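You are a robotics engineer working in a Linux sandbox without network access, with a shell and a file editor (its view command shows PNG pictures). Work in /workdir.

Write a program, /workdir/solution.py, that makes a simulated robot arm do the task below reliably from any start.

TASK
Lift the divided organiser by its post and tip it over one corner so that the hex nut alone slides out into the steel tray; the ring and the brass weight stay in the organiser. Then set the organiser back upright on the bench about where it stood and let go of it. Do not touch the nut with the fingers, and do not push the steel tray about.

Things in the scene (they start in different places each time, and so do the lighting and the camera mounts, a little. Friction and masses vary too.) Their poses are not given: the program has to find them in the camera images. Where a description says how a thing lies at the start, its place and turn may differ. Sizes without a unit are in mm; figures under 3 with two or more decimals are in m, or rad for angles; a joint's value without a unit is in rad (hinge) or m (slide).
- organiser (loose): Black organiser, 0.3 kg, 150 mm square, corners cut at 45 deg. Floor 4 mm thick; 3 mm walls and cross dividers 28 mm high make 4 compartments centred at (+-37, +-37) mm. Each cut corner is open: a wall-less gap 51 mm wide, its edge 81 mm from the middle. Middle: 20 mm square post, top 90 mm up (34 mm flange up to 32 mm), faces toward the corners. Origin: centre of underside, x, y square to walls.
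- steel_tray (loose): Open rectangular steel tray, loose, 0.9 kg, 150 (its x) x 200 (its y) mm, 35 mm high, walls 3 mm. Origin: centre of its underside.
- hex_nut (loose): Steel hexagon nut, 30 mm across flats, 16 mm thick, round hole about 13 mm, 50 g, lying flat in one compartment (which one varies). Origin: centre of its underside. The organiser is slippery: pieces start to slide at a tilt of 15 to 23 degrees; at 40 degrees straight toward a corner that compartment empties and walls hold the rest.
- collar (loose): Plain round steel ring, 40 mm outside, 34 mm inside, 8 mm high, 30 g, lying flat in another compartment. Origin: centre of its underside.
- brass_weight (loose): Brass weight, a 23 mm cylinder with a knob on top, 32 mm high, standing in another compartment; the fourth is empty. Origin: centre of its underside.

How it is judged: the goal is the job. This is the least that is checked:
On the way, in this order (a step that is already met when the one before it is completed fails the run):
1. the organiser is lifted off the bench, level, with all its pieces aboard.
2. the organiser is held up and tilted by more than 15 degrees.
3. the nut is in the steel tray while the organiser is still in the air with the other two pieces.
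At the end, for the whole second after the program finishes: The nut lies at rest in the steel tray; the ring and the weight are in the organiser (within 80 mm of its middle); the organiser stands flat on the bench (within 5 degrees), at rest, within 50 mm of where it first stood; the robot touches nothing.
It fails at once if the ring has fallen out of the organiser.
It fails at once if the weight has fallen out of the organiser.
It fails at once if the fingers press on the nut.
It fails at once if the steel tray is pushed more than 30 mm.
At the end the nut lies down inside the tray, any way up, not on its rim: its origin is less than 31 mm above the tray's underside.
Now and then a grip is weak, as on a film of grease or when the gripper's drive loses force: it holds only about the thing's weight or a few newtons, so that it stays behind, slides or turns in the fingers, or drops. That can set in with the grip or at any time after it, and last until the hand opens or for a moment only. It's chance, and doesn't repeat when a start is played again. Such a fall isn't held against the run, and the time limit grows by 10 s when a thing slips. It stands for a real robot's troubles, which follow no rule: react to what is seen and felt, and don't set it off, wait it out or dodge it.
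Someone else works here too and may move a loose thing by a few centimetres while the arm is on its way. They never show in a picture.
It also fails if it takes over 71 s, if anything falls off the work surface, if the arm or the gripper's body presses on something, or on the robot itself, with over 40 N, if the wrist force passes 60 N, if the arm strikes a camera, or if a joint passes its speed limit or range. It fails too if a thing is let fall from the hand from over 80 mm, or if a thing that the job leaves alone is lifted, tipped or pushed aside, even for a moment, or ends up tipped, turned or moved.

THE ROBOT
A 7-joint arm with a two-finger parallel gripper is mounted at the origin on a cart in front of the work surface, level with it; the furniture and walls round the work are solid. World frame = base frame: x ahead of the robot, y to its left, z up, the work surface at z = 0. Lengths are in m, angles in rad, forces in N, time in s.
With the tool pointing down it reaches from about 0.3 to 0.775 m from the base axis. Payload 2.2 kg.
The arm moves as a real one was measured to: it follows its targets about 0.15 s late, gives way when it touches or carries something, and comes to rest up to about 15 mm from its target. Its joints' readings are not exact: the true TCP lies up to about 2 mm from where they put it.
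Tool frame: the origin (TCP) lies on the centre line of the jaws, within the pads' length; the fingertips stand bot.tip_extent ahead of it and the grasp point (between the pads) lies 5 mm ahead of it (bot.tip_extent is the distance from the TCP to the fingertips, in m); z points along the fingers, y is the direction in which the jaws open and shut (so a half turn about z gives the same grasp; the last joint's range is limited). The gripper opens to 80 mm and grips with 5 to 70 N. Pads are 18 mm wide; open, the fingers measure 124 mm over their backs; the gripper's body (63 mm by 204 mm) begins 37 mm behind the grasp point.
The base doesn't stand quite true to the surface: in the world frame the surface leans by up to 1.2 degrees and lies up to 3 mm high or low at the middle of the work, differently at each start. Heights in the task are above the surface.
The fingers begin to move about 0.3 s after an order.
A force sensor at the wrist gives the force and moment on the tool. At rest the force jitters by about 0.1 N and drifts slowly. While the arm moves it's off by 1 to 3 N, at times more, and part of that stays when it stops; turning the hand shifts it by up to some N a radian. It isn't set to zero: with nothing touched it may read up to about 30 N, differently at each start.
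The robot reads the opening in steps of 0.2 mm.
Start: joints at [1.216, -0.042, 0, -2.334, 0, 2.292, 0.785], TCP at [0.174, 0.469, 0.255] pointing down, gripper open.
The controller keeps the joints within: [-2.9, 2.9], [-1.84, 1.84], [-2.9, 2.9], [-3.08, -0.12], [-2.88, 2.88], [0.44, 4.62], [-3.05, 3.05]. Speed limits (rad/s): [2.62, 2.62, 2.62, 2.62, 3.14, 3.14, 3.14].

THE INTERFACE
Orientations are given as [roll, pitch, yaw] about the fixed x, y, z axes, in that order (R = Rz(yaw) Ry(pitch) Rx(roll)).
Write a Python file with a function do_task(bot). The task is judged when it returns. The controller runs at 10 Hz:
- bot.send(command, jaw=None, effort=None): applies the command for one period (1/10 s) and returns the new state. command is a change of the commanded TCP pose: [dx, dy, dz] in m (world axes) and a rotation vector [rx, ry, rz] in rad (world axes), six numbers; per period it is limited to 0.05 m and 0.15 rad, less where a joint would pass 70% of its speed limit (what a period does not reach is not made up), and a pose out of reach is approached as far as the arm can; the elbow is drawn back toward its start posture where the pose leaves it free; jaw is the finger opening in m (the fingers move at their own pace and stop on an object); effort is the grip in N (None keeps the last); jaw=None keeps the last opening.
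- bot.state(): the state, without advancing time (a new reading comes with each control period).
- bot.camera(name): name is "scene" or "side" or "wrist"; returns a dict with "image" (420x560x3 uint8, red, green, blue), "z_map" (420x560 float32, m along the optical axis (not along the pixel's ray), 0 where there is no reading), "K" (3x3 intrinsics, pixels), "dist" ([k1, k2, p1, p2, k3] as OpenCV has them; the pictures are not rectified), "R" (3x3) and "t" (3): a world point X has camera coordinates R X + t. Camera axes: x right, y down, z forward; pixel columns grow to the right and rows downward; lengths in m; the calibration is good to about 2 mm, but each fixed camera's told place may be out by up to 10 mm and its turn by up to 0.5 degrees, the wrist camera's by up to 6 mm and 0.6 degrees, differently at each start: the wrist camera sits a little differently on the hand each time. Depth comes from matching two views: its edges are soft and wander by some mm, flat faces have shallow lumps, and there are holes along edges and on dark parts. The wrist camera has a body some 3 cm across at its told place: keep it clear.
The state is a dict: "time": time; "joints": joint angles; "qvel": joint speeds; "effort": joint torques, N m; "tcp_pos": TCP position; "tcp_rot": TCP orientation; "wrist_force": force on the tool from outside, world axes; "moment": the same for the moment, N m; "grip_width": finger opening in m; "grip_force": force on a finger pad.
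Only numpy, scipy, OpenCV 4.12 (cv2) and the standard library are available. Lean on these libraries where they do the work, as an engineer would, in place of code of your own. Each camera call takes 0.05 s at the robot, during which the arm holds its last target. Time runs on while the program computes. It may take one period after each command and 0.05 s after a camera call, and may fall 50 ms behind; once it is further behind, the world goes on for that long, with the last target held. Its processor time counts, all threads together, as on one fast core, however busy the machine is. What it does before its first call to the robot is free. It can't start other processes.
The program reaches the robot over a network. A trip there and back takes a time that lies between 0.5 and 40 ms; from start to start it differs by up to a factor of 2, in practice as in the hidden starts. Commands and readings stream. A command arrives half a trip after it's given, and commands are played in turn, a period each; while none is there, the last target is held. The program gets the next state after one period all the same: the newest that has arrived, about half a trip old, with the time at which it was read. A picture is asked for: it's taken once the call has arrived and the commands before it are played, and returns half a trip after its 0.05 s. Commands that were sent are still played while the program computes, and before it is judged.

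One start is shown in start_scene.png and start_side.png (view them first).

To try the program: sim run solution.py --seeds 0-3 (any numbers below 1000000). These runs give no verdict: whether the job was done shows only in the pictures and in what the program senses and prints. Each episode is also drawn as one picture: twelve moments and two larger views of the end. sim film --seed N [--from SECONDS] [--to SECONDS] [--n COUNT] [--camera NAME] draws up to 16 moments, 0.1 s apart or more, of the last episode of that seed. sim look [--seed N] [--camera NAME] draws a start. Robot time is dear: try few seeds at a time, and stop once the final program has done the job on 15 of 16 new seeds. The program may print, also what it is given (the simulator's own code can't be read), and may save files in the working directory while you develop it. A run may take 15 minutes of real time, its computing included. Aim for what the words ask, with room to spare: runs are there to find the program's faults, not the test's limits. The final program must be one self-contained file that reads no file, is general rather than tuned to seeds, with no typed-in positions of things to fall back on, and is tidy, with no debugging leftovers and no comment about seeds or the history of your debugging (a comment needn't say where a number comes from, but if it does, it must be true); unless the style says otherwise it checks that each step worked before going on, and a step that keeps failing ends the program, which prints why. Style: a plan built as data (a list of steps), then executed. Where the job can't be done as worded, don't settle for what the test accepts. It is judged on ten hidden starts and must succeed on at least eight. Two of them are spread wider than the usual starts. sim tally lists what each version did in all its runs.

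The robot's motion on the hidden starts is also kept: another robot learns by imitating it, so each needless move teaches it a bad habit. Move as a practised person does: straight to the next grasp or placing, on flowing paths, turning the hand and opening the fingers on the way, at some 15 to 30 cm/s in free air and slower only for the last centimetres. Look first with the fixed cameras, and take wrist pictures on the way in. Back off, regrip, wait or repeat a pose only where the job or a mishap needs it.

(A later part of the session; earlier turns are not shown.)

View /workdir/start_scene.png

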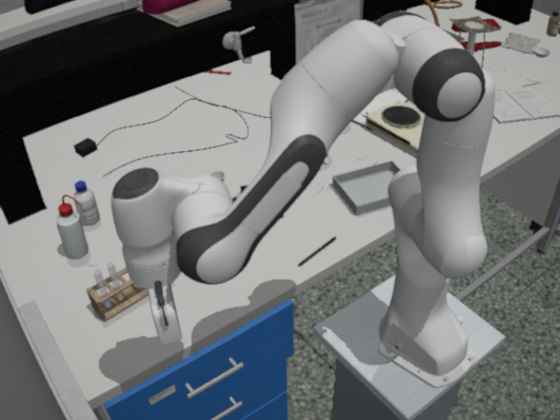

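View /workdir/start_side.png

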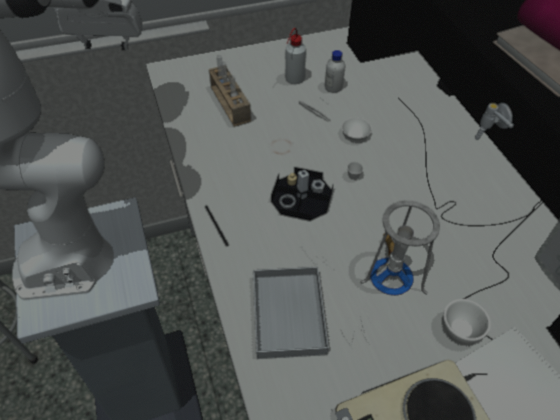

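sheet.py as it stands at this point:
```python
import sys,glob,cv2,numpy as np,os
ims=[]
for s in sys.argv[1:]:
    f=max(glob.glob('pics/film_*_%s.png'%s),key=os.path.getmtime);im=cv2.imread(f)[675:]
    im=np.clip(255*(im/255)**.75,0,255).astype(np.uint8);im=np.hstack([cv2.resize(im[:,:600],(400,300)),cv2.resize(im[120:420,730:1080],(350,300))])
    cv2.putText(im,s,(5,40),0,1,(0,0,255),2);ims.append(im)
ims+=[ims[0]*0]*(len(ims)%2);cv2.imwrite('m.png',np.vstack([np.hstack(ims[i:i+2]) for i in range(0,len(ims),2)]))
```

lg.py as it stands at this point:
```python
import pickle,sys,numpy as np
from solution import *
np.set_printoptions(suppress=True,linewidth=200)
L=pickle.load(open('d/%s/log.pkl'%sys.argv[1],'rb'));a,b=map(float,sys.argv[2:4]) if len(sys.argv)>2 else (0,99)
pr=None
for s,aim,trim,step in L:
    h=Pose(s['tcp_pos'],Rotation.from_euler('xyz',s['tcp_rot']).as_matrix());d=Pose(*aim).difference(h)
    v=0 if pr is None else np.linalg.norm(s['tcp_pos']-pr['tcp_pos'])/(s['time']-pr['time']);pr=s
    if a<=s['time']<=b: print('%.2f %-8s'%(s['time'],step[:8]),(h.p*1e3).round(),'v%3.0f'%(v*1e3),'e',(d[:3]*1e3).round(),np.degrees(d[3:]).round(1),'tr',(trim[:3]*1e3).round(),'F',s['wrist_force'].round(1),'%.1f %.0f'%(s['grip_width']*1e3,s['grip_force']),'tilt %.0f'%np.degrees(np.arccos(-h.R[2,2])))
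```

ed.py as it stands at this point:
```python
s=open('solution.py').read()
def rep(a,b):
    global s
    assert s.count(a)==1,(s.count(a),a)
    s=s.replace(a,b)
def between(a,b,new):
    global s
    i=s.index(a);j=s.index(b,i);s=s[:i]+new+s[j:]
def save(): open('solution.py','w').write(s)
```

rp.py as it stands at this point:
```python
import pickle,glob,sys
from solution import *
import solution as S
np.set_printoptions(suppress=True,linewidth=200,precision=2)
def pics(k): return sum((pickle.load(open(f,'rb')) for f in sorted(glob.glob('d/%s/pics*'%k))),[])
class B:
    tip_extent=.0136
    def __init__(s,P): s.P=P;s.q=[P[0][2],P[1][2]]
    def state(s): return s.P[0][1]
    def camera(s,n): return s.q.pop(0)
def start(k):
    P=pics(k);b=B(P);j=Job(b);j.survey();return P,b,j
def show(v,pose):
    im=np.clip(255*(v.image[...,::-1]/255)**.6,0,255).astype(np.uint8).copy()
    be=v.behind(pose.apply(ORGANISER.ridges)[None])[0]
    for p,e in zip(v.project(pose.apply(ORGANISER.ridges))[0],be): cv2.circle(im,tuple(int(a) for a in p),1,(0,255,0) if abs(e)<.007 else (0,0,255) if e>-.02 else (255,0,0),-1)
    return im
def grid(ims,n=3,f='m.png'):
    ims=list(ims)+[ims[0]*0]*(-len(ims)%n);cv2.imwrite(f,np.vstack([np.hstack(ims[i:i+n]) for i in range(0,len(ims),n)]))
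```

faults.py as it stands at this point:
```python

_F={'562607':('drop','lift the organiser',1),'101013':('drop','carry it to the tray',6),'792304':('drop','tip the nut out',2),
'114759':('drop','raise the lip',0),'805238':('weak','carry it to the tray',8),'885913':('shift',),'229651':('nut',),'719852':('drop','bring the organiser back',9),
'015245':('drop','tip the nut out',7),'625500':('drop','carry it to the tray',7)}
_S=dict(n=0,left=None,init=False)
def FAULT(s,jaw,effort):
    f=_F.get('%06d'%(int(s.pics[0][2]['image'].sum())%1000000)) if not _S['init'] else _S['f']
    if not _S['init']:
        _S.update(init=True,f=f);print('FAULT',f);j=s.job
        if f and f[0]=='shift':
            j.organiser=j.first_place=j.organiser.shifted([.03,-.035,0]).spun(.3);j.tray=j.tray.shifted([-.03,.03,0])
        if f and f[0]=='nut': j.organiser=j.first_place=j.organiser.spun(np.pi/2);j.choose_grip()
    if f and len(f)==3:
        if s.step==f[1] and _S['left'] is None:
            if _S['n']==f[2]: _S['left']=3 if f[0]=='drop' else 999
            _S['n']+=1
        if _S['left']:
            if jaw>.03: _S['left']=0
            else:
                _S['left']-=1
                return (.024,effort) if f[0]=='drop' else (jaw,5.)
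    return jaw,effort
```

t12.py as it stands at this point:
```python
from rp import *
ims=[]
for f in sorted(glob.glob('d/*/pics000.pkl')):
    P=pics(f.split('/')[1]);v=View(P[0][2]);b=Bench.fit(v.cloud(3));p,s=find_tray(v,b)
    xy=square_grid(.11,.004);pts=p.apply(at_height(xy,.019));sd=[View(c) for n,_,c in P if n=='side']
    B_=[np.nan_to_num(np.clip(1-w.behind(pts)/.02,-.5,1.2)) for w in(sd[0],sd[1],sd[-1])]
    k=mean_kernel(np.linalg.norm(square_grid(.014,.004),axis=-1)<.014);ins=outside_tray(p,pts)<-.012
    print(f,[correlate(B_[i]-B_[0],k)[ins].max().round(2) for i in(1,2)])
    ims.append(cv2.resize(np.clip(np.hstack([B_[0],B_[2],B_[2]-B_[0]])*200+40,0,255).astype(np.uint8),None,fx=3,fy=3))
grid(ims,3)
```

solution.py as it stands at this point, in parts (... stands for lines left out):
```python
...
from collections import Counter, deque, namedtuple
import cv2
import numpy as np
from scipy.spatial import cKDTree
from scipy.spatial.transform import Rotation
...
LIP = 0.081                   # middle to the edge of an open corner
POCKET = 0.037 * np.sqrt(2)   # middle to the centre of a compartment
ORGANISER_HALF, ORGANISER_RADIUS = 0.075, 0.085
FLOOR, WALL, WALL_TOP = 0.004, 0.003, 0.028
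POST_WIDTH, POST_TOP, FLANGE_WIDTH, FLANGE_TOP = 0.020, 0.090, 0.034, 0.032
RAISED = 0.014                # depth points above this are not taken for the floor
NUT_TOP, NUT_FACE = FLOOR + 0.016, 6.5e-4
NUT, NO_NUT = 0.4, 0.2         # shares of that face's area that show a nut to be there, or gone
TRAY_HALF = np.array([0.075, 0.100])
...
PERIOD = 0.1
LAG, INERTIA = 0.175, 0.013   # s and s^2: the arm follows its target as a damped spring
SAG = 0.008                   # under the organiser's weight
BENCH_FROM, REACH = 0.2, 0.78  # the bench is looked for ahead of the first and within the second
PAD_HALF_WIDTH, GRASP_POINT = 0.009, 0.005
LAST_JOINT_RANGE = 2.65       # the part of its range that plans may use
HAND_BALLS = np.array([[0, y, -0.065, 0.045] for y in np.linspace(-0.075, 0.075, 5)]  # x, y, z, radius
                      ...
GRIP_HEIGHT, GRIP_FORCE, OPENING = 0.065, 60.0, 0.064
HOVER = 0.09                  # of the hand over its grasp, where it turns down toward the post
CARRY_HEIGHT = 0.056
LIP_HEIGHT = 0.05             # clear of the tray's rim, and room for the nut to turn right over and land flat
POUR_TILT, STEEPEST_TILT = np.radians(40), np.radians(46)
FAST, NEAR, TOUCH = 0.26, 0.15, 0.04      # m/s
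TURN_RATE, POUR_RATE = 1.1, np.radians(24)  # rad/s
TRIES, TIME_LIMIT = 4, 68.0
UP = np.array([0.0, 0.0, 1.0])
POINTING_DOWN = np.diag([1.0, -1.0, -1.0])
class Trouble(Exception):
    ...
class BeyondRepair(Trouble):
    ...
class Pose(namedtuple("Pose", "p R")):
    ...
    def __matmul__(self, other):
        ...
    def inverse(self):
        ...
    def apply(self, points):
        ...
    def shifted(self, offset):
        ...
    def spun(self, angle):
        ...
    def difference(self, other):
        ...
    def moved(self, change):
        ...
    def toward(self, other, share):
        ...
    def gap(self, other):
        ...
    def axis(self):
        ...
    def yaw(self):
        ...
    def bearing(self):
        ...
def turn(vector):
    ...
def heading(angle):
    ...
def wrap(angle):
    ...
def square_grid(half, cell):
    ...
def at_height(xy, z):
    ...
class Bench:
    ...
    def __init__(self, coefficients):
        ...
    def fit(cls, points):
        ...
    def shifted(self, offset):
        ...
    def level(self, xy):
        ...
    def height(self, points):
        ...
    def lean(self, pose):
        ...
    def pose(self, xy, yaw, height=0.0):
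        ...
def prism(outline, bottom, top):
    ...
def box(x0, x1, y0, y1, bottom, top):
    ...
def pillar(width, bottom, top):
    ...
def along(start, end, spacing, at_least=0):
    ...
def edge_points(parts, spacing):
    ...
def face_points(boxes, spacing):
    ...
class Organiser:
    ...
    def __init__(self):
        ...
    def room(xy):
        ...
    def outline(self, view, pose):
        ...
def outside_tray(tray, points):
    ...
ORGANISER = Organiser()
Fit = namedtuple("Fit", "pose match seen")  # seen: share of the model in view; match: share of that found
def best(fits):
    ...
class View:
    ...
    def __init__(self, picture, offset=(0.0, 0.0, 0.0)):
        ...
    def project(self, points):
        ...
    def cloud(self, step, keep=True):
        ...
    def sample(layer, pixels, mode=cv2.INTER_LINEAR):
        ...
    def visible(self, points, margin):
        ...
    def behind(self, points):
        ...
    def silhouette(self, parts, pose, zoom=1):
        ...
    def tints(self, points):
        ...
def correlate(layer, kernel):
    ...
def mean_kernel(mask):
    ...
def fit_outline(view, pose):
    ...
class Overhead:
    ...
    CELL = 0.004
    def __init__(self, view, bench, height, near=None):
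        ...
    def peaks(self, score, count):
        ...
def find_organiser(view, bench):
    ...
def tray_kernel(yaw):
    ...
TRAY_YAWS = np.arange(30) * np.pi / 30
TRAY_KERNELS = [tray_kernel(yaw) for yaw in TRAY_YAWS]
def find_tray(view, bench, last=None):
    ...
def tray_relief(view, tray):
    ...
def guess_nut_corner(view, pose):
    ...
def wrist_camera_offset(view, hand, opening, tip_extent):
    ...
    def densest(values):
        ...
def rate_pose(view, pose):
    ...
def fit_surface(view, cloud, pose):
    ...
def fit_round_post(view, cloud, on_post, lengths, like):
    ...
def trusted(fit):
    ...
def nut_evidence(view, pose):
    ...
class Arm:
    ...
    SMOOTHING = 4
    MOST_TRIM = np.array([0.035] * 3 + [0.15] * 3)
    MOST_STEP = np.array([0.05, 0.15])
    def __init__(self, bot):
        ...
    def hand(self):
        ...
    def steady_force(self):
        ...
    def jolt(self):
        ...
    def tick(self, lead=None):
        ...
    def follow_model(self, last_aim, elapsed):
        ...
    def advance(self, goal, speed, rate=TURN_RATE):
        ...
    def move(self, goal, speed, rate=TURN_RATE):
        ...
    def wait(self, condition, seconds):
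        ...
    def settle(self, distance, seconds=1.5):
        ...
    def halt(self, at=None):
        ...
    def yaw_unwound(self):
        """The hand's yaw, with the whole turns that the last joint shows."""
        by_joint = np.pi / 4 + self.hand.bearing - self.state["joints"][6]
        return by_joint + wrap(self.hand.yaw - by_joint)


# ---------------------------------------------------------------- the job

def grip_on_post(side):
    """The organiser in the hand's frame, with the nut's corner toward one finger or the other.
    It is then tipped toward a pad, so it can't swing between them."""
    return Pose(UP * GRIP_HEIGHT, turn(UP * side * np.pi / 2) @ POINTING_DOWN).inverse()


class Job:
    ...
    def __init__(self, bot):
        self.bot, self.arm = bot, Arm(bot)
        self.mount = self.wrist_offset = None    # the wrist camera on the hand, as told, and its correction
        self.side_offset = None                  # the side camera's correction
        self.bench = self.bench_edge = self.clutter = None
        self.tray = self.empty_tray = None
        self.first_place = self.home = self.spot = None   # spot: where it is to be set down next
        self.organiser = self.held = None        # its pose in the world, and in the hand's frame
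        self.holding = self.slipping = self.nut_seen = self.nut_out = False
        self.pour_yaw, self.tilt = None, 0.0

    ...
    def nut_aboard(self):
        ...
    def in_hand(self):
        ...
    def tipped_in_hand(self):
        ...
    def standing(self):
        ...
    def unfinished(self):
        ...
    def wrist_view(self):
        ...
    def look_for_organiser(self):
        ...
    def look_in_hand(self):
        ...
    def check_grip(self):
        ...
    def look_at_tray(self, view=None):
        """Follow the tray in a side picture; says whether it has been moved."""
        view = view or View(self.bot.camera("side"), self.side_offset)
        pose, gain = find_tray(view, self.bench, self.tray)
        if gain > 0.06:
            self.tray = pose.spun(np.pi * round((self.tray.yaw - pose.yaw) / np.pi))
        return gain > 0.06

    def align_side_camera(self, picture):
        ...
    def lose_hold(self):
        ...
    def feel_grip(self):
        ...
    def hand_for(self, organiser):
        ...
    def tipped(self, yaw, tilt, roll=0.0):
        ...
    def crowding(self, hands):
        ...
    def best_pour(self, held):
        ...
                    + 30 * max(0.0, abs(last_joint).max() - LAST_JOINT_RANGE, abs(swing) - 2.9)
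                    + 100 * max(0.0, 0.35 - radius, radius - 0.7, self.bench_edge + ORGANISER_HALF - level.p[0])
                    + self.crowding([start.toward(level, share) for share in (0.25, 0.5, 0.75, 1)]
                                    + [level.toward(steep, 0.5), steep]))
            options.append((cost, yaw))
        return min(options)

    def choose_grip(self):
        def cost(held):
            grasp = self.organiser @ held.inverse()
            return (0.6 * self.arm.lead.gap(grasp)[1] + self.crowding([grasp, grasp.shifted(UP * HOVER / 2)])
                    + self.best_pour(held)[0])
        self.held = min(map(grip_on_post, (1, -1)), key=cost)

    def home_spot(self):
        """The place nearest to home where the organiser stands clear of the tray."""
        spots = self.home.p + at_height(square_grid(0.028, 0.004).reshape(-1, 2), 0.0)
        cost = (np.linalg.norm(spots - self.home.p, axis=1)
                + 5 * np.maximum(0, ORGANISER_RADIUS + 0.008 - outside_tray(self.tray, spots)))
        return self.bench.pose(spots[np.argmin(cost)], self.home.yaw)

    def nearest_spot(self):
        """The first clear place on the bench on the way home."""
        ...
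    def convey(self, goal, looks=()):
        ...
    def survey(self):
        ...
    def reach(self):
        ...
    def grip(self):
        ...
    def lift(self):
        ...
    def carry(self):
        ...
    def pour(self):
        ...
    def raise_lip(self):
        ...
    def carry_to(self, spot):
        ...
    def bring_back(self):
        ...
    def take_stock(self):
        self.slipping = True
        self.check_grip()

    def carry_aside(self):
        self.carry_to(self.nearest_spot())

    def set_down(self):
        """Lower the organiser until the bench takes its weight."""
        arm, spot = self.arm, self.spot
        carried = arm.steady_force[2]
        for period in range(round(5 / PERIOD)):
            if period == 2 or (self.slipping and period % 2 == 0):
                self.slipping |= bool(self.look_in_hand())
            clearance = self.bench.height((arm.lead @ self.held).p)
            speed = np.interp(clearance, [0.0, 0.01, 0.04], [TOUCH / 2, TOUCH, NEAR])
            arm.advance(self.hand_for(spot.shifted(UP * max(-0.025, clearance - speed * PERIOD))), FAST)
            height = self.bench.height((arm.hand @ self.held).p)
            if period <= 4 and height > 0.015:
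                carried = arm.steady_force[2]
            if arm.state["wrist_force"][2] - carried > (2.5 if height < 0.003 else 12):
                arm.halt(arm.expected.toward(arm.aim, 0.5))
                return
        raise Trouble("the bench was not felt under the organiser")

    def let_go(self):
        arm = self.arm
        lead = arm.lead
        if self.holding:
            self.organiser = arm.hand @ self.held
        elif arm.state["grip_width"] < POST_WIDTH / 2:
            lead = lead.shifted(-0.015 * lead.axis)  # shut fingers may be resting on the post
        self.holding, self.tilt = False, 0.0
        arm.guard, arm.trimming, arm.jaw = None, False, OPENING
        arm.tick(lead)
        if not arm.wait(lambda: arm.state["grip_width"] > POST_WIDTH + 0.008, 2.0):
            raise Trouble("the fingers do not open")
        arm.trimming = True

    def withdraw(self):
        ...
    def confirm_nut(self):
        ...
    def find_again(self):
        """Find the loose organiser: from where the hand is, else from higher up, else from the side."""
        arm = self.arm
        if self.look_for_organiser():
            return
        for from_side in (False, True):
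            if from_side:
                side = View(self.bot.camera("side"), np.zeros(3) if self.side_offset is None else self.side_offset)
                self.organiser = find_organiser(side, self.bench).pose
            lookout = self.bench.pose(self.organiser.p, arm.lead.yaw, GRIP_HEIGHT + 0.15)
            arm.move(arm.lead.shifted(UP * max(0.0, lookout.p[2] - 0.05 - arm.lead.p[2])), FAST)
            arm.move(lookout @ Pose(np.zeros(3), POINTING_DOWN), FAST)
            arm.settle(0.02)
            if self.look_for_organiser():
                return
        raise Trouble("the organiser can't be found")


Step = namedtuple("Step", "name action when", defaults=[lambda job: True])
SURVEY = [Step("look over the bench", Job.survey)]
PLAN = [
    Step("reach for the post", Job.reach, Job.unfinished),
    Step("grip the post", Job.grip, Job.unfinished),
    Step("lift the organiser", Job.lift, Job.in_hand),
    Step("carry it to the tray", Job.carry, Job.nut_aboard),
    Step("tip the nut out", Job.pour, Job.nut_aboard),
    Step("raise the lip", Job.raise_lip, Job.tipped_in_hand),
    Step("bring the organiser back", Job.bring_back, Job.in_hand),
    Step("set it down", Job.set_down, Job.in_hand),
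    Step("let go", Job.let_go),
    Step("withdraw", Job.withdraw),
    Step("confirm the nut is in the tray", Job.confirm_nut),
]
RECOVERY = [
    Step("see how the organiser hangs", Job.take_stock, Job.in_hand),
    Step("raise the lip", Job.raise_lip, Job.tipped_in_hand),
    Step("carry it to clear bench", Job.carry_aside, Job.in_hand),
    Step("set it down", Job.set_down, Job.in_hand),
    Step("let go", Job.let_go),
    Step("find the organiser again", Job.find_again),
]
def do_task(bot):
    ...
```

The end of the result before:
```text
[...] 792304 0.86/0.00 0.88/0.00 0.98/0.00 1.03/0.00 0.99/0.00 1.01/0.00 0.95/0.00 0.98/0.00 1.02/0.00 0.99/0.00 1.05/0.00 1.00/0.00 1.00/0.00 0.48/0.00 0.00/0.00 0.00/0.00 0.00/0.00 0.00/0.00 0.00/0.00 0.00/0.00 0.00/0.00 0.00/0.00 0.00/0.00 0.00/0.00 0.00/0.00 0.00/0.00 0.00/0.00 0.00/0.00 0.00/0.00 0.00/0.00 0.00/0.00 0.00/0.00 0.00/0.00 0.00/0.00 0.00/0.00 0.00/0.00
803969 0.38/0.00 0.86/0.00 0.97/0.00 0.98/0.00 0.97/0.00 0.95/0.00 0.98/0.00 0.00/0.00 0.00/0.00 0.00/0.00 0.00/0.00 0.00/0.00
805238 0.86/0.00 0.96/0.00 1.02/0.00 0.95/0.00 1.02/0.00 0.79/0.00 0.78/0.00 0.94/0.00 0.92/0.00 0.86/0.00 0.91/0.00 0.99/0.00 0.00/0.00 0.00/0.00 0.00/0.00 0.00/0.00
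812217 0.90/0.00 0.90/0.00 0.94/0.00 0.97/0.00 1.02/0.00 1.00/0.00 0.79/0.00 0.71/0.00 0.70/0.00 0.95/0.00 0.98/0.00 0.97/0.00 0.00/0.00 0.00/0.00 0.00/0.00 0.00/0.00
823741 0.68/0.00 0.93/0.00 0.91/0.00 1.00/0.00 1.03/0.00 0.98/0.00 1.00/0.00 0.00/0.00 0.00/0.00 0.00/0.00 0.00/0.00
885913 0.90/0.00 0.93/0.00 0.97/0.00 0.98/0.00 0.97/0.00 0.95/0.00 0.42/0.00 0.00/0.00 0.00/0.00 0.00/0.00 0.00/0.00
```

```bash
cd /workdir; python3 - <<'E'
s=open('faults.py').read()
i=s.index('_F={');j=s.index('_S=dict')
s=s[:i]+"""_F={'562607':('drop','lift the organiser',1),'101013':('drop','carry it to the tray',6),'792304':('drop','tip the nut out',2),
'114759':('loose','raise the lip',0),'805238':('loose','carry it to the tray',8),'885913':('stuck',),'229651':('stuck',),'719852':('loose','lift the organiser',0)}
"""+s[j:]
s=s.replace("3 if f[0]=='drop' else 999","3 if f[0]=='drop' else 999").replace("else (jaw,5.)","else (.0201,5.)")
s=s.replace("        if f and f[0]=='nut'","""        if f and f[0]=='stuck':
            o=Job.look_in_hand
            def g(job):
                v=o(job)
                if s.step=='tip the nut out' and sum(l[3]==s.step for l in s.log)<44: job.nut_out=False
                return v
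            Job.look_in_hand=g
        if f and f[0]=='nut'""")
open('faults.py','w').write(s)
E
cat solution.py tail.py faults.py > devf.py; sim run devf.py --seeds 8-15 | grep -v drawn; python3 sheet.py 8 9 10 11 12 13 14 15
```

View /workdir/m.png

```text
seed 8: ran (18.51 s, 0.16 s of it while the program computed)
  peaks (forces smoothed over 0.04 s; joint_speed as a share of its limit): {'wrist_N': 4.69, 'joint_speed': 0.39}
  printed:
    FAULT ('drop', 'lift the organiser', 1)
    4.4 s, lift the organiser: the grip has lost its force
    4.7 s, set it down: the organiser fell out of the fingers
    Done: the nut is in the tray and the organiser is back.
    survey@0.0 O(404 182 -5 y122) T(426 -296 -2 y114) reach@0.3 w(404 187 -1 y122) w(402 189 -2 y122) w(402 191 -2 y122) w(401 193 -2 y122) grip@3.0 t O(401 193 -2 y122) first(401 192 -2 y122) off[-3. 10.  3.] pour56 lift@3.9 take_stock@4.4 SLIP[-4. -1. 92.] carry_aside@4.5 set_down@4.5 SLIP[ -6.  -0. 103.] let_go@4.8 find_again@5.5 w(409 197 -2 y123) reach@5.6 w(409 197 -2 y123) w(409 198 -2 y123) grip@6.6 t O(409 198 -2 y123) first(401 192 -2 y122) off[-3. 10.  3.] pour56 lift@7.5 h carry@8.0 h t pour@10.5 h h tilt32 raise_lip@11.7 bring_back@12.1 h set_down@14.4 h let_go@15.5 withdraw@16.0 w(402 190 -2 y122) O(402 190 -2 y122) confirm_nut@17.0 t
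    id 562607 maxq7 1.27
seed 9: ran (19.01 s, 0.17 s of it while the program computed)
  peaks (forces smoothed over 0.04 s; joint_speed as a share of its limit): {'wrist_N': 6.14, 'joint_speed': 0.37}
  printed:
    FAULT ('drop', 'carry it to the tray', 6)
    6.2 s, carry it to the tray: the grip has lost its force
    6.2 s, set it down: the organiser fell out of the fingers
    Done: the nut is in the tray and the organiser is back.
    survey@0.0 O(561 112 -8 y174) T(422 -320 -5 y30) reach@0.3 w(569 97 -3 y173) w(569 98 -4 y173) w(568 99 -4 y173) w(568 100 -4 y173) grip@3.7 t O(568 100 -4 y173) first(567 99 -4 y174) off[  7. -14.   4.] pour52 lift@4.5 h carry@5.1 h take_stock@6.2 SLIP[ -3.  -0. 101.] carry_aside@6.2 set_down@6.2 let_go@6.3 find_again@6.9 w(495 -82 -2 y136) reach@7.0 w(495 -83 -2 y136) w(495 -81 -2 y136) grip@8.0 t O(495 -81 -2 y136) first(567 99 -4 y174) off[  7. -14.   4.] pour52 lift@8.9 h carry@9.4 h t pour@11.0 h h tilt32 raise_lip@12.2 bring_back@12.6 h set_down@14.8 h let_go@16.0 withdraw@16.5 w(569 96 -4 y174) O(569 96 -4 y174) confirm_nut@17.5 t
    id 101013 maxq7 1.22
seed 10: ran (17.11 s, 0.17 s of it while the program computed)
  peaks (forces smoothed over 0.04 s; joint_speed as a share of its limit): {'wrist_N': 5.69, 'joint_speed': 0.34}
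  printed:
    FAULT ('drop', 'tip the nut out', 2)
    7.2 s, tip the nut out: the grip has lost its force
    8.1 s, carry it to clear bench: the organiser fell out of the fingers
    Done: the nut is in the tray and the organiser is back.
    survey@0.0 O(508 55 6 y138) T(474 -184 4 y54) reach@0.3 w(510 38 1 y138) w(510 39 1 y138) w(510 40 0 y138) w(510 41 0 y138) grip@3.7 t O(510 41 0 y138) first(510 41 0 y138) off[  1. -14.  -6.] pour67 lift@4.5 h carry@5.1 h t pour@6.7 h take_stock@7.2 SLIP[-4. -2. 81.] raise_lip@7.3 carry_aside@7.4 SLIP[ -5. -16.  96.] SLIP[ -6. -17.  99.] let_go@8.1 find_again@8.8 w(457 -226 24 y70) reach@8.8 w(457 -226 24 y70) w(457 -227 24 y70) w(457 -226 24 y70) grip@10.0 t O(457 -226 24 y70) first(510 41 0 y138) off[  1. -14.  -6.] pour67 lift@10.9 h bring_back@11.6 h set_down@12.8 h let_go@14.1 withdraw@14.6 w(510 39 0 y139) O(510 39 0 y139) confirm_nut@15.6 t
    id 792304 maxq7 1.04
seed 11: ran (17.56 s, 0.24 s of it while the program computed)
  peaks (forces smoothed over 0.04 s; joint_speed as a share of its limit): {'wrist_N': 7.67, 'joint_speed': 0.45}
  printed:
    FAULT ('loose', 'raise the lip', 0)
    7.6 s, raise the lip: the grip has lost its force
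    9.0 s, set it down: the organiser fell out of the fingers
    Done: the nut is in the tray and the organiser is back.
    survey@0.0 O(478 78 5 y15) T(458 -300 7 y126) reach@0.3 w(478 72 -2 y15) w(477 73 -4 y15) w(477 75 -5 y15) w(476 76 -5 y15) grip@3.5 t O(476 76 -5 y15) first(476 76 -5 y15) off[ -2.  -2. -10.] pour-49 lift@4.3 h carry@4.9 h t pour@6.2 h h tilt32 raise_lip@7.5 take_stock@7.6 h raise_lip@7.6 carry_aside@7.9 h h SLIP[-5.  8. 81.] SLIP[-8.  1. 83.] set_down@9.0 let_go@9.1 find_again@9.6 w(401 -133 -4 y-46) reach@9.6 w(401 -133 -4 y-46) w(402 -131 -4 y-46) grip@10.8 t O(402 -131 -4 y-46) first(476 76 -5 y15) off[ -2.  -2. -10.] pour-49 lift@11.6 h bring_back@12.2 h set_down@13.3 h let_go@14.5 withdraw@15.0 w(480 75 -5 y17) O(480 75 -5 y17) confirm_nut@16.0 t
    id 114759 maxq7 1.04
seed 12: ran (20.77 s, 0.16 s of it while the program computed)
  peaks (forces smoothed over 0.04 s; joint_speed as a share of its limit): {'wrist_N': 23.71, 'joint_speed': 0.35}
  printed:
    FAULT ('loose', 'carry it to the tray', 8)
    5.7 s, carry it to the tray: the grip has lost its force
    Done: the nut is in the tray and the organiser is back.
    survey@0.0 O(566 255 -0 y150) T(486 -292 5 y102) reach@0.3 w(574 243 -2 y150) w(573 244 -2 y150) w(573 245 -2 y150) w(573 246 -2 y150) grip@3.3 t O(573 246 -2 y150) first(574 246 -2 y150) off[ 8. -9. -2.] pour59 lift@4.2 h carry@4.8 h take_stock@5.7 h carry_aside@5.8 set_down@5.8 h h SLIP[-2. -1. 64.] let_go@6.5 find_again@7.0 w(527 67 -1 y122) reach@7.0 w(524 73 -1 y122) w(522 84 -1 y121) w(522 84 -1 y121) grip@8.5 t O(522 84 -1 y121) first(574 246 -2 y150) off[ 8. -9. -2.] pour59 lift@9.4 h carry@10.0 h t pour@12.0 h h h tilt37 raise_lip@13.5 bring_back@14.0 h set_down@16.6 h let_go@17.8 withdraw@18.3 w(573 243 -2 y150) O(573 243 -2 y150) confirm_nut@19.3 t
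    id 805238 maxq7 1.26
seed 13: ran (19.19 s, 0.16 s of it while the program computed)
  peaks (forces smoothed over 0.04 s; joint_speed as a share of its limit): {'wrist_N': 5.85, 'joint_speed': 0.52}
  printed:
    FAULT ('stuck',)
    Done: the nut is in the tray and the organiser is back.
    survey@0.0 O(424 221 7 y-160) T(410 -272 5 y12) reach@0.3 w- w(431 216 1 y-161) w(430 218 0 y-160) w(430 220 0 y-160) grip@3.7 t O(430 220 0 y-160) first(430 220 0 y-160) off[ 6. -1. -7.] pour-123 lift@4.6 h carry@5.2 h t pour@6.9 h h h h h h h h h h h h h h h h h h h tilt46 raise_lip@12.6 bring_back@13.3 h set_down@15.0 h let_go@16.2 withdraw@16.7 w(431 217 0 y-161) O(431 217 0 y-161) confirm_nut@17.7 t
    id 885913 maxq7 2.55
seed 14: ran (19.12 s, 0.17 s of it while the program computed)
  peaks (forces smoothed over 0.04 s; joint_speed as a share of its limit): {'wrist_N': 5.47, 'joint_speed': 0.48}
  printed:
    FAULT ('stuck',)
    Done: the nut is in the tray and the organiser is back.
    survey@0.0 O(599 234 -7 y-91) T(518 -224 -3 y12) reach@0.3 w(600 229 -2 y-92) w(599 230 -2 y-92) w(600 231 -3 y-92) w(600 232 -2 y-92) grip@3.4 t O(600 232 -2 y-92) first(600 232 -2 y-91) off[ 1. -3.  5.] pour-39 lift@4.2 h carry@4.8 h t pour@6.6 h h h h h h h h h h h h h h h h h h h tilt46 raise_lip@12.4 bring_back@13.1 h set_down@14.9 h let_go@16.1 withdraw@16.6 w(600 231 -3 y-93) O(600 231 -3 y-93) confirm_nut@17.6 t
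    id 229651 maxq7 1.27
seed 15: ran (17.57 s, 0.16 s of it while the program computed)
  peaks (forces smoothed over 0.04 s; joint_speed as a share of its limit): {'wrist_N': 10.05, 'joint_speed': 0.39}
  printed:
    FAULT ('loose', 'lift the organiser', 0)
    4.0 s, lift the organiser: the grip has lost its force
    Done: the nut is in the tray and the organiser is back.
    survey@0.0 O(487 213 2 y9) T(406 -224 -5 y72) reach@0.3 w(487 205 2 y9) w(487 206 1 y8) w(488 208 0 y8) w(488 210 0 y8) grip@3.1 t O(488 210 0 y8) first(488 209 0 y9) off[ 1. -4. -2.] pour-74 lift@3.9 take_stock@4.0 h carry_aside@4.1 set_down@4.1 h h SLIP[-0. -2. 70.] h h let_go@5.3 find_again@5.8 w(484 210 -0 y7) reach@5.9 w(485 210 -0 y8) w(485 209 0 y7) grip@6.8 t O(485 209 0 y7) first(488 209 0 y9) off[ 1. -4. -2.] pour-74 lift@7.6 h carry@8.2 h t pour@9.7 h h h tilt37 raise_lip@11.2 bring_back@11.8 h set_down@13.3 h let_go@14.6 withdraw@15.1 w(489 207 0 y9) O(489 207 0 y9) confirm_nut@16.1 t
    id 719852 maxq7 0.79
8 run
```

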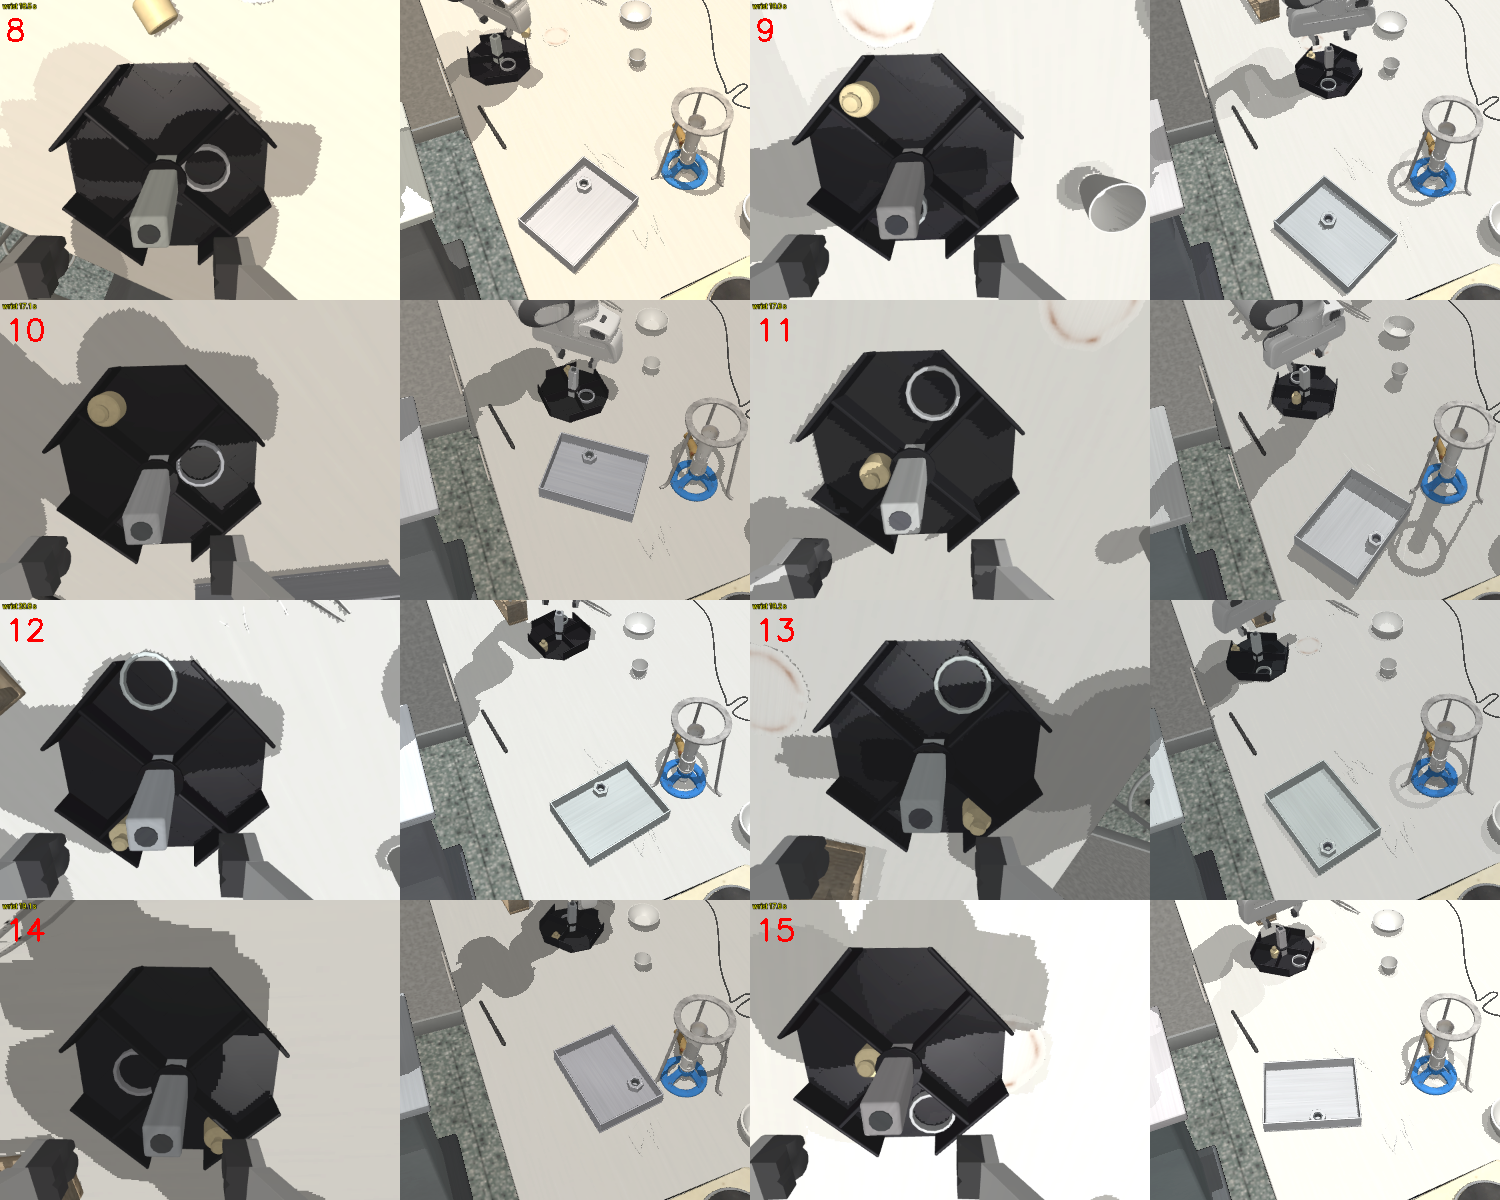

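```bash
cd /workdir; python3 lg.py 805238 5.4 9.0; python3 lg.py 719852 3.9 7;sim film --seed 8 --from 4.2 --to 9 --n 16 --camera wrist
```

```text
5.43 carry it [561. 158. 118.] v269 e [10. 20. -2.] [-0.6  1.4  6.1] tr [-3. -2. 11.] F [ 1.1  3.7 -7.2] 19.7 60 tilt 1
5.53 carry it [556. 143. 119.] v155 e [11. 30.  0.] [-0.6  1.4  7.2] tr [-3. -2. 11.] F [ 2.5  8.3 -6.8] 19.7 60 tilt 1
5.63 carry it [550. 125. 120.] v192 e [10. 36.  0.] [-0.7  1.4  7.7] tr [-3. -1. 11.] F [ 1.7  9.6 -8. ] 19.7 60 tilt 1
5.73 carry it [544.  99. 119.] v265 e [10. 35. -0.] [-0.9  1.4  7.8] tr [-4. -1. 11.] F [ 1.3  6.8 -8.1] 20.0 5 tilt 2
5.96 set it d [533.  51. 121.] v220 e [ -1. -13.   5.] [-0.7  1.1  1.8] tr [-4. -1. 11.] F [ 1.6  3.3 -6.4] 20.0 5 tilt 1
6.06 set it d [532.  53. 122.] v 33 e [ -3. -11.  13.] [-0.3  0.9  1.2] tr [-3.  1. 11.] F [ 1.9  6.1 -5. ] 20.0 5 tilt 1
6.22 set it d [529.  63. 119.] v 67 e [-6. -1. 20.] [0.1 0.5 1. ] tr [-3.  3. 10.] F [ 1.4  8.1 -3.5] 20.0 1 tilt 1
6.32 set it d [529.  65. 116.] v 31 e [-6.  0. 29.] [0.2 0.2 0.8] tr [-2.  3.  8.] F [ 1.9  6.8 -1.1] 20.0 0 tilt 1
6.48 set it d [529.  66. 103.] v 79 e [-6.  1. 24.] [ 0.  -0.1  0.6] tr [-1.  3.  7.] F [-3.9  6.1 22.8] 20.0 13 tilt 1
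6.58 let go   [530.  66. 103.] v  6 e [-5.  1. 19.] [ 0.1 -0.2  0.5] tr [-1.  3.  6.] F [-4.9  5.5 16.8] 20.0 9 tilt 1
6.68 let go   [530.  66. 103.] v  1 e [-5.  1. 19.] [ 0.2 -0.2  0.5] tr [-1.  3.  6.] F [-5.4  6.  16.1] 20.2 9 tilt 1
6.78 let go   [530.  66. 103.] v  0 e [-5.  1. 19.] [ 0.3 -0.1  0.4] tr [-1.  3.  6.] F [-5.4  6.  17. ] 20.2 9 tilt 1
6.88 let go   [531.  64. 103.] v 24 e [-4. -1. 19.] [ 0.3 -0.4  0.1] tr [-1.  3.  6.] F [1.1 3.3 9.4] 25.5 5 tilt 1
6.98 let go   [533.  60. 103.] v 40 e [-2. -4. 19.] [ 0.4 -0.9 -0.2] tr [-1.  3.  6.] F [ 4.   2.8 10.1] 35.0 6 tilt 2
7.14 reach fo [535.  60. 103.] v 11 e [-0. -4. 16.] [ 0.5 -1.3 -0.3] tr [-1.  3.  6.] F [3.4 2.7 9.7] 50.7 5 tilt 2
7.31 reach fo [535.  63. 103.] v 16 e [-0. -2.  9.] [ 0.6 -1.3 -0.2] tr [-1.  4. -0.] F [2.7 3.2 8.2] 63.1 5 tilt 2
7.41 reach fo [535.  63. 104.] v  8 e [-0. -1. -2.] [ 0.7 -1.3 -0.2] tr [-1.  5. -4.] F [2.4 2.8 7.5] 63.9 4 tilt 2
7.51 reach fo [535.  65. 104.] v 13 e [  3.  -3. -12.] [ 0.5 -1.5  0.3] tr [-1.  5. -6.] F [2.  3.5 3.3] 63.9 2 tilt 2
7.61 reach fo [535.  68. 104.] v 32 e [  5.  -2. -15.] [ 0.4 -1.7  0.7] tr [-1.  5. -6.] F [ 2.3  6.2 -0.9] 64.1 0 tilt 2
7.71 reach fo [533.  74. 105.] v 61 e [  6.   1. -10.] [ 0.5 -1.7  0.8] tr [-1.  5. -5.] F [ 2.1  7.2 -1.1] 64.1 0 tilt 2
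7.81 reach fo [532.  78. 107.] v 44 e [7. 2. 4.] [ 0.5 -1.5  0.8] tr [-1.  4. -4.] F [ 2.   7.8 -0.8] 64.1 0 tilt 1
7.91 reach fo [529.  79. 104.] v 41 e [ 4.  4. 17.] [ 0.5 -1.   0.4] tr [-2.  3. -2.] F [ 2.4  7.1 -0.4] 64.1 0 tilt 1
8.01 reach fo [523.  79.  97.] v 96 e [-2.  4. 21.] [ 0.3 -0.1  0.1] tr [-2.  2. -2.] F [ 2.2  6.8 -1.4] 64.1 0 tilt 1
8.11 reach fo [518.  77.  84.] v134 e [-7.  2. 17.] [-0.   1.1 -0. ] tr [-2.  2. -2.] F [ 1.1  7.  -1.6] 64.1 0 tilt 2
8.21 reach fo [515.  75.  72.] v126 e [-9.  1.  8.] [-0.2  1.5 -0.1] tr [-2.  2. -2.] F [ 1.8  8.1 -2.4] 64.1 0 tilt 2
8.31 reach fo [516.  75.  64.] v 85 e [-9.  0. -0.] [-0.3  1.5 -0.1] tr [-1.  2. -2.] F [ 1.9  6.5 -2.3] 64.1 0 tilt 2
8.47 reach fo [519.  75.  61.] v 26 e [-5. -2. -3.] [-0.2  1.3  0. ] tr [ 1.  2. -1.] F [ 1.7  7.3 -1.9] 64.1 0 tilt 2
8.64 grip the [521.  78.  62.] v 23 e [-2. -2. -2.] [-0.1  1.1  0. ] tr [ 2.  2. -0.] F [ 2.1  7.2 -1.4] 64.1 0 tilt 1
8.74 grip the [522.  80.  63.] v 20 e [-1. -3. -1.] [-0.   0.9  0.1] tr [3. 1. 0.] F [ 2.2  7.3 -1.6] 64.1 0 tilt 1
8.91 grip the [523.  83.  63.] v 23 e [ 1. -2. -1.] [0.1 0.5 0.1] tr [4. 1. 0.] F [ 1.6  7.1 -1.4] 61.2 0 tilt 1
3.93 grip the [489. 211.  64.] v  1 e [ 1.  1. -1.] [0.4 0.2 0.5] tr [3. 2. 2.] F [-2.9 -1.5  4. ] 19.7 60 tilt 0
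4.03 lift the [489. 211.  64.] v  0 e [ 1.  1. -5.] [0.3 0.2 0.5] tr [ 3.  2. 10.] F [-2.7 -1.   3.3] 20.0 5 tilt 0
4.28 set it d [491. 212.  68.] v 23 e [3. 2. 1.] [ 0.3 -0.2  0.3] tr [ 2.  2. 10.] F [-1.6 -1.  -1.6] 20.0 5 tilt 0
4.38 set it d [492. 213.  70.] v 18 e [4. 3. 4.] [-0.  -0.3  0.2] tr [ 1.  1. 10.] F [-1.6 -0.7 -1.4] 20.0 5 tilt 1
4.54 set it d [492. 212.  70.] v  6 e [4. 3. 5.] [-0.2 -0.1 -0.1] tr [ 0.  0. 10.] F [-2.8 -0.8  1.3] 20.0 0 tilt 1
4.64 set it d [491. 211.  70.] v  6 e [3. 3. 8.] [-0.5  0.1 -0.3] tr [-1. -0.  9.] F [-0.8 -0.   2.2] 20.0 0 tilt 1
4.82 set it d [491. 210.  69.] v 11 e [3. 2. 9.] [-0.5  0.2 -0.5] tr [-2. -1.  7.] F [-0.3  0.1  3.2] 20.0 1 tilt 1
4.92 set it d [490. 209.  68.] v 17 e [ 2.  1. 10.] [-0.6  0.2 -0.6] tr [-3. -2.  5.] F [ 0.6 -0.2  3.9] 20.0 1 tilt 1
5.08 set it d [488. 207.  65.] v 25 e [-1.  0.  9.] [-0.6  0.1 -0.7] tr [-3. -2.  3.] F [-0.2 -0.9  4.5] 20.0 1 tilt 2
5.18 set it d [487. 206.  64.] v 18 e [-2.  0. 10.] [-0.8  0.  -0.6] tr [-3. -2.  1.] F [ 0.5 -0.5  4.4] 20.0 1 tilt 2
5.35 set it d [486. 205.  61.] v 21 e [-2. -0.  9.] [-0.6 -0.1 -0.5] tr [-3. -1. -1.] F [-0.  -0.3  6.6] 20.2 2 tilt 2
5.45 let go   [486. 205.  59.] v 17 e [-2. -1.  6.] [-0.3 -0.2 -0.4] tr [-2. -1. -3.] F [-0.9 -0.1  7.5] 20.2 2 tilt 2
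5.55 let go   [486. 204.  57.] v 18 e [-2. -1.  4.] [-0.1 -0.2 -0.3] tr [-2. -1. -3.] F [-0.7 -0.   7.6] 20.2 3 tilt 3
5.65 let go   [486. 204.  57.] v  3 e [-2. -1.  4.] [-0.  -0.2 -0.2] tr [-2. -1. -3.] F [-3.9 -1.6 12.8] 20.2 3 tilt 3
5.75 let go   [486. 204.  57.] v  1 e [-2. -1.  4.] [ 0.  -0.2 -0.2] tr [-2. -1. -3.] F [-2.6 -1.3 11. ] 24.9 0 tilt 3
5.85 let go   [486. 205.  57.] v  1 e [-2. -1.  4.] [ 0.1 -0.1 -0.2] tr [-2. -1. -3.] F [-2.9 -1.6 11.1] 34.2 0 tilt 3
6.03 reach fo [486. 205.  57.] v  0 e [-2. -1. -0.] [ 0.2 -0.1 -0.3] tr [-2. -1. -3.] F [-3.2 -1.5 12.1] 51.6 0 tilt 3
6.19 reach fo [486. 205.  57.] v  0 e [-1. -2. -3.] [ 1.  -0.2 -0.1] tr [-2. -1. -4.] F [-2.6 -1.6  9.5] 63.3 0 tilt 3
6.29 reach fo [486. 205.  57.] v  1 e [-0. -3. -6.] [ 1.7 -0.4  0. ] tr [-1. -0. -4.] F [-1.9 -1.9  7.9] 63.9 0 tilt 3
6.39 reach fo [486. 205.  57.] v  6 e [ 1. -4. -9.] [ 2.3 -0.6  0.7] tr [-1.  0. -4.] F [-1.2 -2.3  4.1] 64.1 0 tilt 3
6.49 reach fo [486. 208.  57.] v 28 e [ 1. -2. -7.] [ 2.7 -0.9  1.4] tr [-0.  1. -3.] F [-1.6 -1.8  2.8] 64.1 0 tilt 2
6.59 reach fo [485. 211.  58.] v 35 e [ 0.  1. -7.] [ 2.1 -1.1  1.5] tr [-0.  1. -1.] F [-1.7 -0.9  2.9] 64.1 0 tilt 2
6.69 reach fo [484. 214.  59.] v 28 e [-0.  4. -6.] [ 1.3 -1.1  1.3] tr [-0.  0.  1.] F [-2.  -0.7  2.6] 64.1 0 tilt 1
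6.86 grip the [485. 214.  60.] v 13 e [ 1.  3. -4.] [ 0.6 -0.7  0.9] tr [-0. -1.  3.] F [-1.8 -0.6  2.5] 64.1 0 tilt 1
6.96 grip the [486. 212.  62.] v 21 e [ 2.  2. -3.] [ 0.3 -0.5  0.7] tr [-0. -2.  4.] F [-1.9 -0.3  2.4] 64.1 0 tilt 1
picture: /workdir/pics/part_3_8.png
```

```bash
cd /workdir; python3 - <<'E'
from ed import *
between('    def set_down(self):','    def let_go','''    def set_down(self):
        """Lower the organiser until the bench takes its weight, or until a slipping one is seen to stand."""
        arm = self.arm
        carried = arm.steady_force[2]
        for period in range(round(5 / PERIOD)):
            if period == 2 or (self.slipping and period % 2 == 0):
                self.slipping |= bool(self.look_in_hand())
                if self.slipping and self.bench.height(self.organiser.p) < 0.003:
                    return arm.halt(arm.hand)
            clearance = self.bench.height((arm.lead @ self.held).p)
            speed = np.interp(clearance, [0.0, 0.01, 0.04], [TOUCH / 2, TOUCH, NEAR])
            arm.advance(self.hand_for(self.spot.shifted(UP * max(-0.025, clearance - speed * PERIOD))), FAST)
            height = self.bench.height((arm.hand @ self.held).p)
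            if period <= 4 and height > 0.015:
                carried = arm.steady_force[2]
            support = arm.state["wrist_force"][2] - carried
            if support > 2.5 and height < 0.003:
                return arm.halt(arm.expected.toward(arm.aim, 0.5))
            if support > 12:
                return arm.halt(arm.hand)
        raise Trouble("the bench was not felt under the organiser")

''')
between('def grip_on_post','class Job','''def grip_on_post(quarters):
    """The organiser in the hand's frame, with the hand turned so many quarters from the nut's corner."""
    return Pose(UP * GRIP_HEIGHT, turn(UP * quarters * np.pi / 2) @ POINTING_DOWN).inverse()


''')
between('    def choose_grip(self):','    def home_spot','''    def choose_grip(self):
        """Grip with the nut toward one finger or the other, so that the organiser is tipped against a
        pad and can't swing between them; across that only where clutter leaves no room."""
        def cost(quarters):
            held = grip_on_post(quarters)
            grasp = self.organiser @ held.inverse()
            return (0.6 * self.arm.lead.gap(grasp)[1] + self.crowding([grasp, grasp.shifted(UP * HOVER / 2)])
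                    + self.best_pour(held)[0] + (0 if quarters else 5))
        self.held = grip_on_post(min((1, -1, 0), key=cost))

''')
rep('''                self.organiser = find_organiser(side, self.bench).pose
''','''                fit = find_organiser(side, self.bench)
                if fit.match < 0.5:
                    break
                self.organiser = fit.pose
''')
rep('np.zeros(3) if self.side_offset is None else self.side_offset','self.side_offset')
rep('self.side_offset = None                  #','self.side_offset = np.zeros(3)           #')
save()
E
cat > t16.py <<'E'
from rp import *
import time
src=[pickle.load(open(f,'rb')) for f in sorted(glob.glob('d/st_*'))]+[pickle.load(open(f,'rb'))[:2] for f in sorted(glob.glob('d/*/pics000.pkl'))]
for i,P in enumerate(src):
    b=B(P);j=Job(b);t=time.process_time();j.survey();j.choose_grip();t=time.process_time()-t
    room=lambda H:1e3*(j.clutter.query(np.array([h.apply(HAND_BALLS[:,:3]) for h in H]))[0]-HAND_BALLS[:,3]).min()
    c,y=j.best_pour(j.held);g=j.hand_for(j.organiser);a=j.bench.pose(j.organiser.p,j.organiser.yaw,CARRY_HEIGHT);e=j.tipped(y,0)
    path=[a.toward(e,s) for s in np.linspace(0,1,15)];cl=j.clutter.data
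    under=min([9]+[(j.bench.height(p.p)-j.bench.height(cl[m]).max()) for p in path for m in [np.linalg.norm((cl-p.p)[:,:2],axis=1)<.09] if m.any()])
    print(i,j.organiser.p[:2],j.tray.p[:2],'q%d'%round(-j.held.inverse().yaw/1.57),'in %.0f grasp %.0f carry %.0f pour %.0f under %.0f'%(room([j.arm.hand.toward(g.shifted(UP*HOVER),s) for s in np.linspace(0,1,15)]),room([g]),room([j.hand_for(p) for p in path]),room([j.hand_for(j.tipped(y,t)) for t in(.2,.4,.6,.8)]),under*1e3),'cost %.1f dir %.0f swing %.0f t%.2f'%(c,np.degrees(y-j.tray.bearing),np.degrees(wrap(y-j.organiser.yaw)),t))
E
OMP_NUM_THREADS=1 python3 t16.py
```

```text
0 [0.54 0.06] [ 0.48 -0.29] q-1 in 60 grasp 135 carry 130 pour 73 under 9000 cost 2.3 dir 0 swing -75 t0.21
1 [0.61 0.21] [ 0.46 -0.27] q-1 in 140 grasp 93 carry 119 pour 71 under 9000 cost 2.5 dir -45 swing -51 t0.18
2 [0.53 0.1 ] [ 0.4 -0.2] q1 in 154 grasp 129 carry 124 pour 135 under 9000 cost 2.5 dir 90 swing -19 t0.18
3 [0.45 0.2 ] [ 0.49 -0.08] q1 in 151 grasp 76 carry 73 pour 84 under 9000 cost 2.6 dir 90 swing -76 t0.18
4 [0.46 0.15] [ 0.48 -0.36] q1 in 162 grasp 101 carry 118 pour 67 under 9000 cost 4.0 dir 75 swing -131 t0.19
5 [0.5  0.04] [ 0.41 -0.26] q-1 in 90 grasp 129 carry 141 pour 102 under 9000 cost 1.3 dir -45 swing -12 t0.19
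6 [0.43 0.21] [ 0.4 -0.2] q-1 in 153 grasp 77 carry 124 pour 124 under 9000 cost 2.1 dir -45 swing -69 t0.19
7 [0.44 0.2 ] [ 0.47 -0.12] q-1 in 130 grasp 56 carry 100 pour 92 under 9000 cost 2.1 dir 0 swing -72 t0.18
8 [0.56 0.16] [ 0.43 -0.19] q-1 in 131 grasp 126 carry 161 pour 113 under 9000 cost 2.2 dir -30 swing -70 t0.18
9 [0.61 0.24] [ 0.43 -0.2 ] q-1 in 94 grasp 89 carry 123 pour 101 under 9000 cost 2.5 dir -60 swing -79 t0.18
10 [0.44 0.11] [ 0.49 -0.16] q1 in 181 grasp 139 carry 89 pour 78 under 9000 cost 2.3 dir 90 swing -42 t0.18
11 [ 0.53 -0.02] [ 0.43 -0.24] q1 in 129 grasp 122 carry 90 pour 125 under 9000 cost 2.2 dir 90 swing -41 t0.19
12 [0.58 0.01] [ 0.39 -0.24] q1 in 46 grasp 98 carry 89 pour 151 under 9000 cost 3.1 dir 105 swing -45 t0.19
13 [0.59 0.15] [ 0.55 -0.09] q-1 in 13 grasp 118 carry 155 pour 100 under 9000 cost 1.9 dir 0 swing -66 t0.19
14 [0.56 0.14] [ 0.57 -0.12] q-1 in 130 grasp 141 carry 122 pour 40 under 9000 cost 1.8 dir -75 swing 52 t0.18
15 [0.44 0.14] [ 0.43 -0.3 ] q-1 in 142 grasp 87 carry 121 pour 129 under 9000 cost 2.9 dir 90 swing -13 t0.19
16 [0.63 0.15] [ 0.59 -0.12] q-1 in 123 grasp 74 carry 101 pour 46 under 9000 cost 2.1 dir 15 swing 50 t0.18
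17 [0.56 0.1 ] [ 0.47 -0.16] q-1 in 151 grasp 110 carry 101 pour 78 under 9000 cost 1.3 dir -90 swing 46 t0.18
18 [0.61 0.24] [ 0.42 -0.22] q-1 in 113 grasp 70 carry 108 pour 115 under 9000 cost 2.3 dir -60 swing -17 t0.19
19 [0.47 0.09] [ 0.51 -0.21] q-1 in 145 grasp 149 carry 119 pour 40 under 9000 cost 1.9 dir -15 swing -14 t0.19
20 [0.57 0.02] [ 0.43 -0.2 ] q-1 in 130 grasp 95 carry 111 pour 110 under 9000 cost 1.7 dir -90 swing 64 t0.18
21 [0.62 0.2 ] [ 0.48 -0.2 ] q1 in 64 grasp 108 carry 79 pour 84 under 9000 cost 3.6 dir 90 swing -108 t0.18
22 [0.51 0.22] [ 0.46 -0.27] q-1 in 135 grasp 60 carry 111 pour 77 under 9000 cost 2.5 dir -30 swing -57 t0.18
23 [0.47 0.05] [ 0.39 -0.24] q-1 in 78 grasp 162 carry 182 pour 135 under 9000 cost 1.5 dir -45 swing -44 t0.19
24 [0.49 0.19] [ 0.52 -0.18] q-1 in 147 grasp 68 carry 116 pour 53 under 9000 cost 1.9 dir -30 swing -58 t0.19
25 [0.52 0.02] [ 0.43 -0.19] q-1 in 85 grasp 155 carry 116 pour 113 under 9000 cost 0.7 dir -90 swing 1 t0.18
26 [0.56 0.22] [ 0.49 -0.13] q-1 in 77 grasp 84 carry 127 pour 82 under 9000 cost 1.9 dir -45 swing -62 t0.19
27 [0.58 0.11] [ 0.53 -0.12] q1 in 145 grasp 81 carry 63 pour 65 under 35 cost 2.9 dir 75 swing -106 t0.19
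28 [0.56 0.11] [ 0.42 -0.32] q1 in 153 grasp 82 carry 94 pour 118 under 9000 cost 3.8 dir 90 swing -121 t0.19
29 [0.48 0.08] [ 0.46 -0.3 ] q-1 in 150 grasp 148 carry 138 pour 78 under 9000 cost 2.1 dir -15 swing -63 t0.19
30 [0.6  0.23] [ 0.52 -0.22] q-1 in 100 grasp 77 carry 113 pour 42 under 9000 cost 2.9 dir -15 swing 52 t0.19
31 [0.4  0.18] [ 0.43 -0.3 ] q1 in 151 grasp 108 carry 140 pour 131 under 9000 cost 3.5 dir 90 swing -67 t0.19
32 [0.5  0.17] [ 0.43 -0.22] q-1 in 129 grasp 70 carry 107 pour 97 under 9000 cost 1.6 dir -75 swing -2 t0.19
33 [0.55 0.14] [ 0.47 -0.3 ] q1 in 112 grasp 112 carry 76 pour 90 under 9000 cost 3.7 dir 90 swing -117 t0.19
34 [0.49 0.21] [ 0.41 -0.22] q-1 in 138 grasp 57 carry 108 pour 119 under 9000 cost 2.4 dir -45 swing -83 t0.19
35 [0.51 0.05] [ 0.47 -0.18] q1 in 142 grasp 141 carry 79 pour 73 under 9000 cost 2.3 dir 90 swing -69 t0.19
36 [0.48 0.23] [ 0.46 -0.31] q-1 in 116 grasp 35 carry 84 pour 77 under 9000 cost 2.3 dir -45 swing 0 t0.19
37 [0.57 0.26] [ 0.49 -0.29] q1 in 123 grasp 45 carry 64 pour 78 under 9000 cost 4.1 dir 90 swing -91 t0.19
38 [0.41 0.19] [ 0.41 -0.23] q1 in 97 grasp 75 carry 110 pour 132 under 9000 cost 3.1 dir 90 swing -39 t0.20
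39 [0.51 0.2 ] [ 0.43 -0.27] q1 in 117 grasp 55 carry 98 pour 125 under 9000 cost 3.3 dir 90 swing -24 t0.19
40 [0.42 0.22] [ 0.41 -0.27] q-1 in 107 grasp 61 carry 86 pour 101 under 9000 cost 2.4 dir -90 swing 36 t0.19
```

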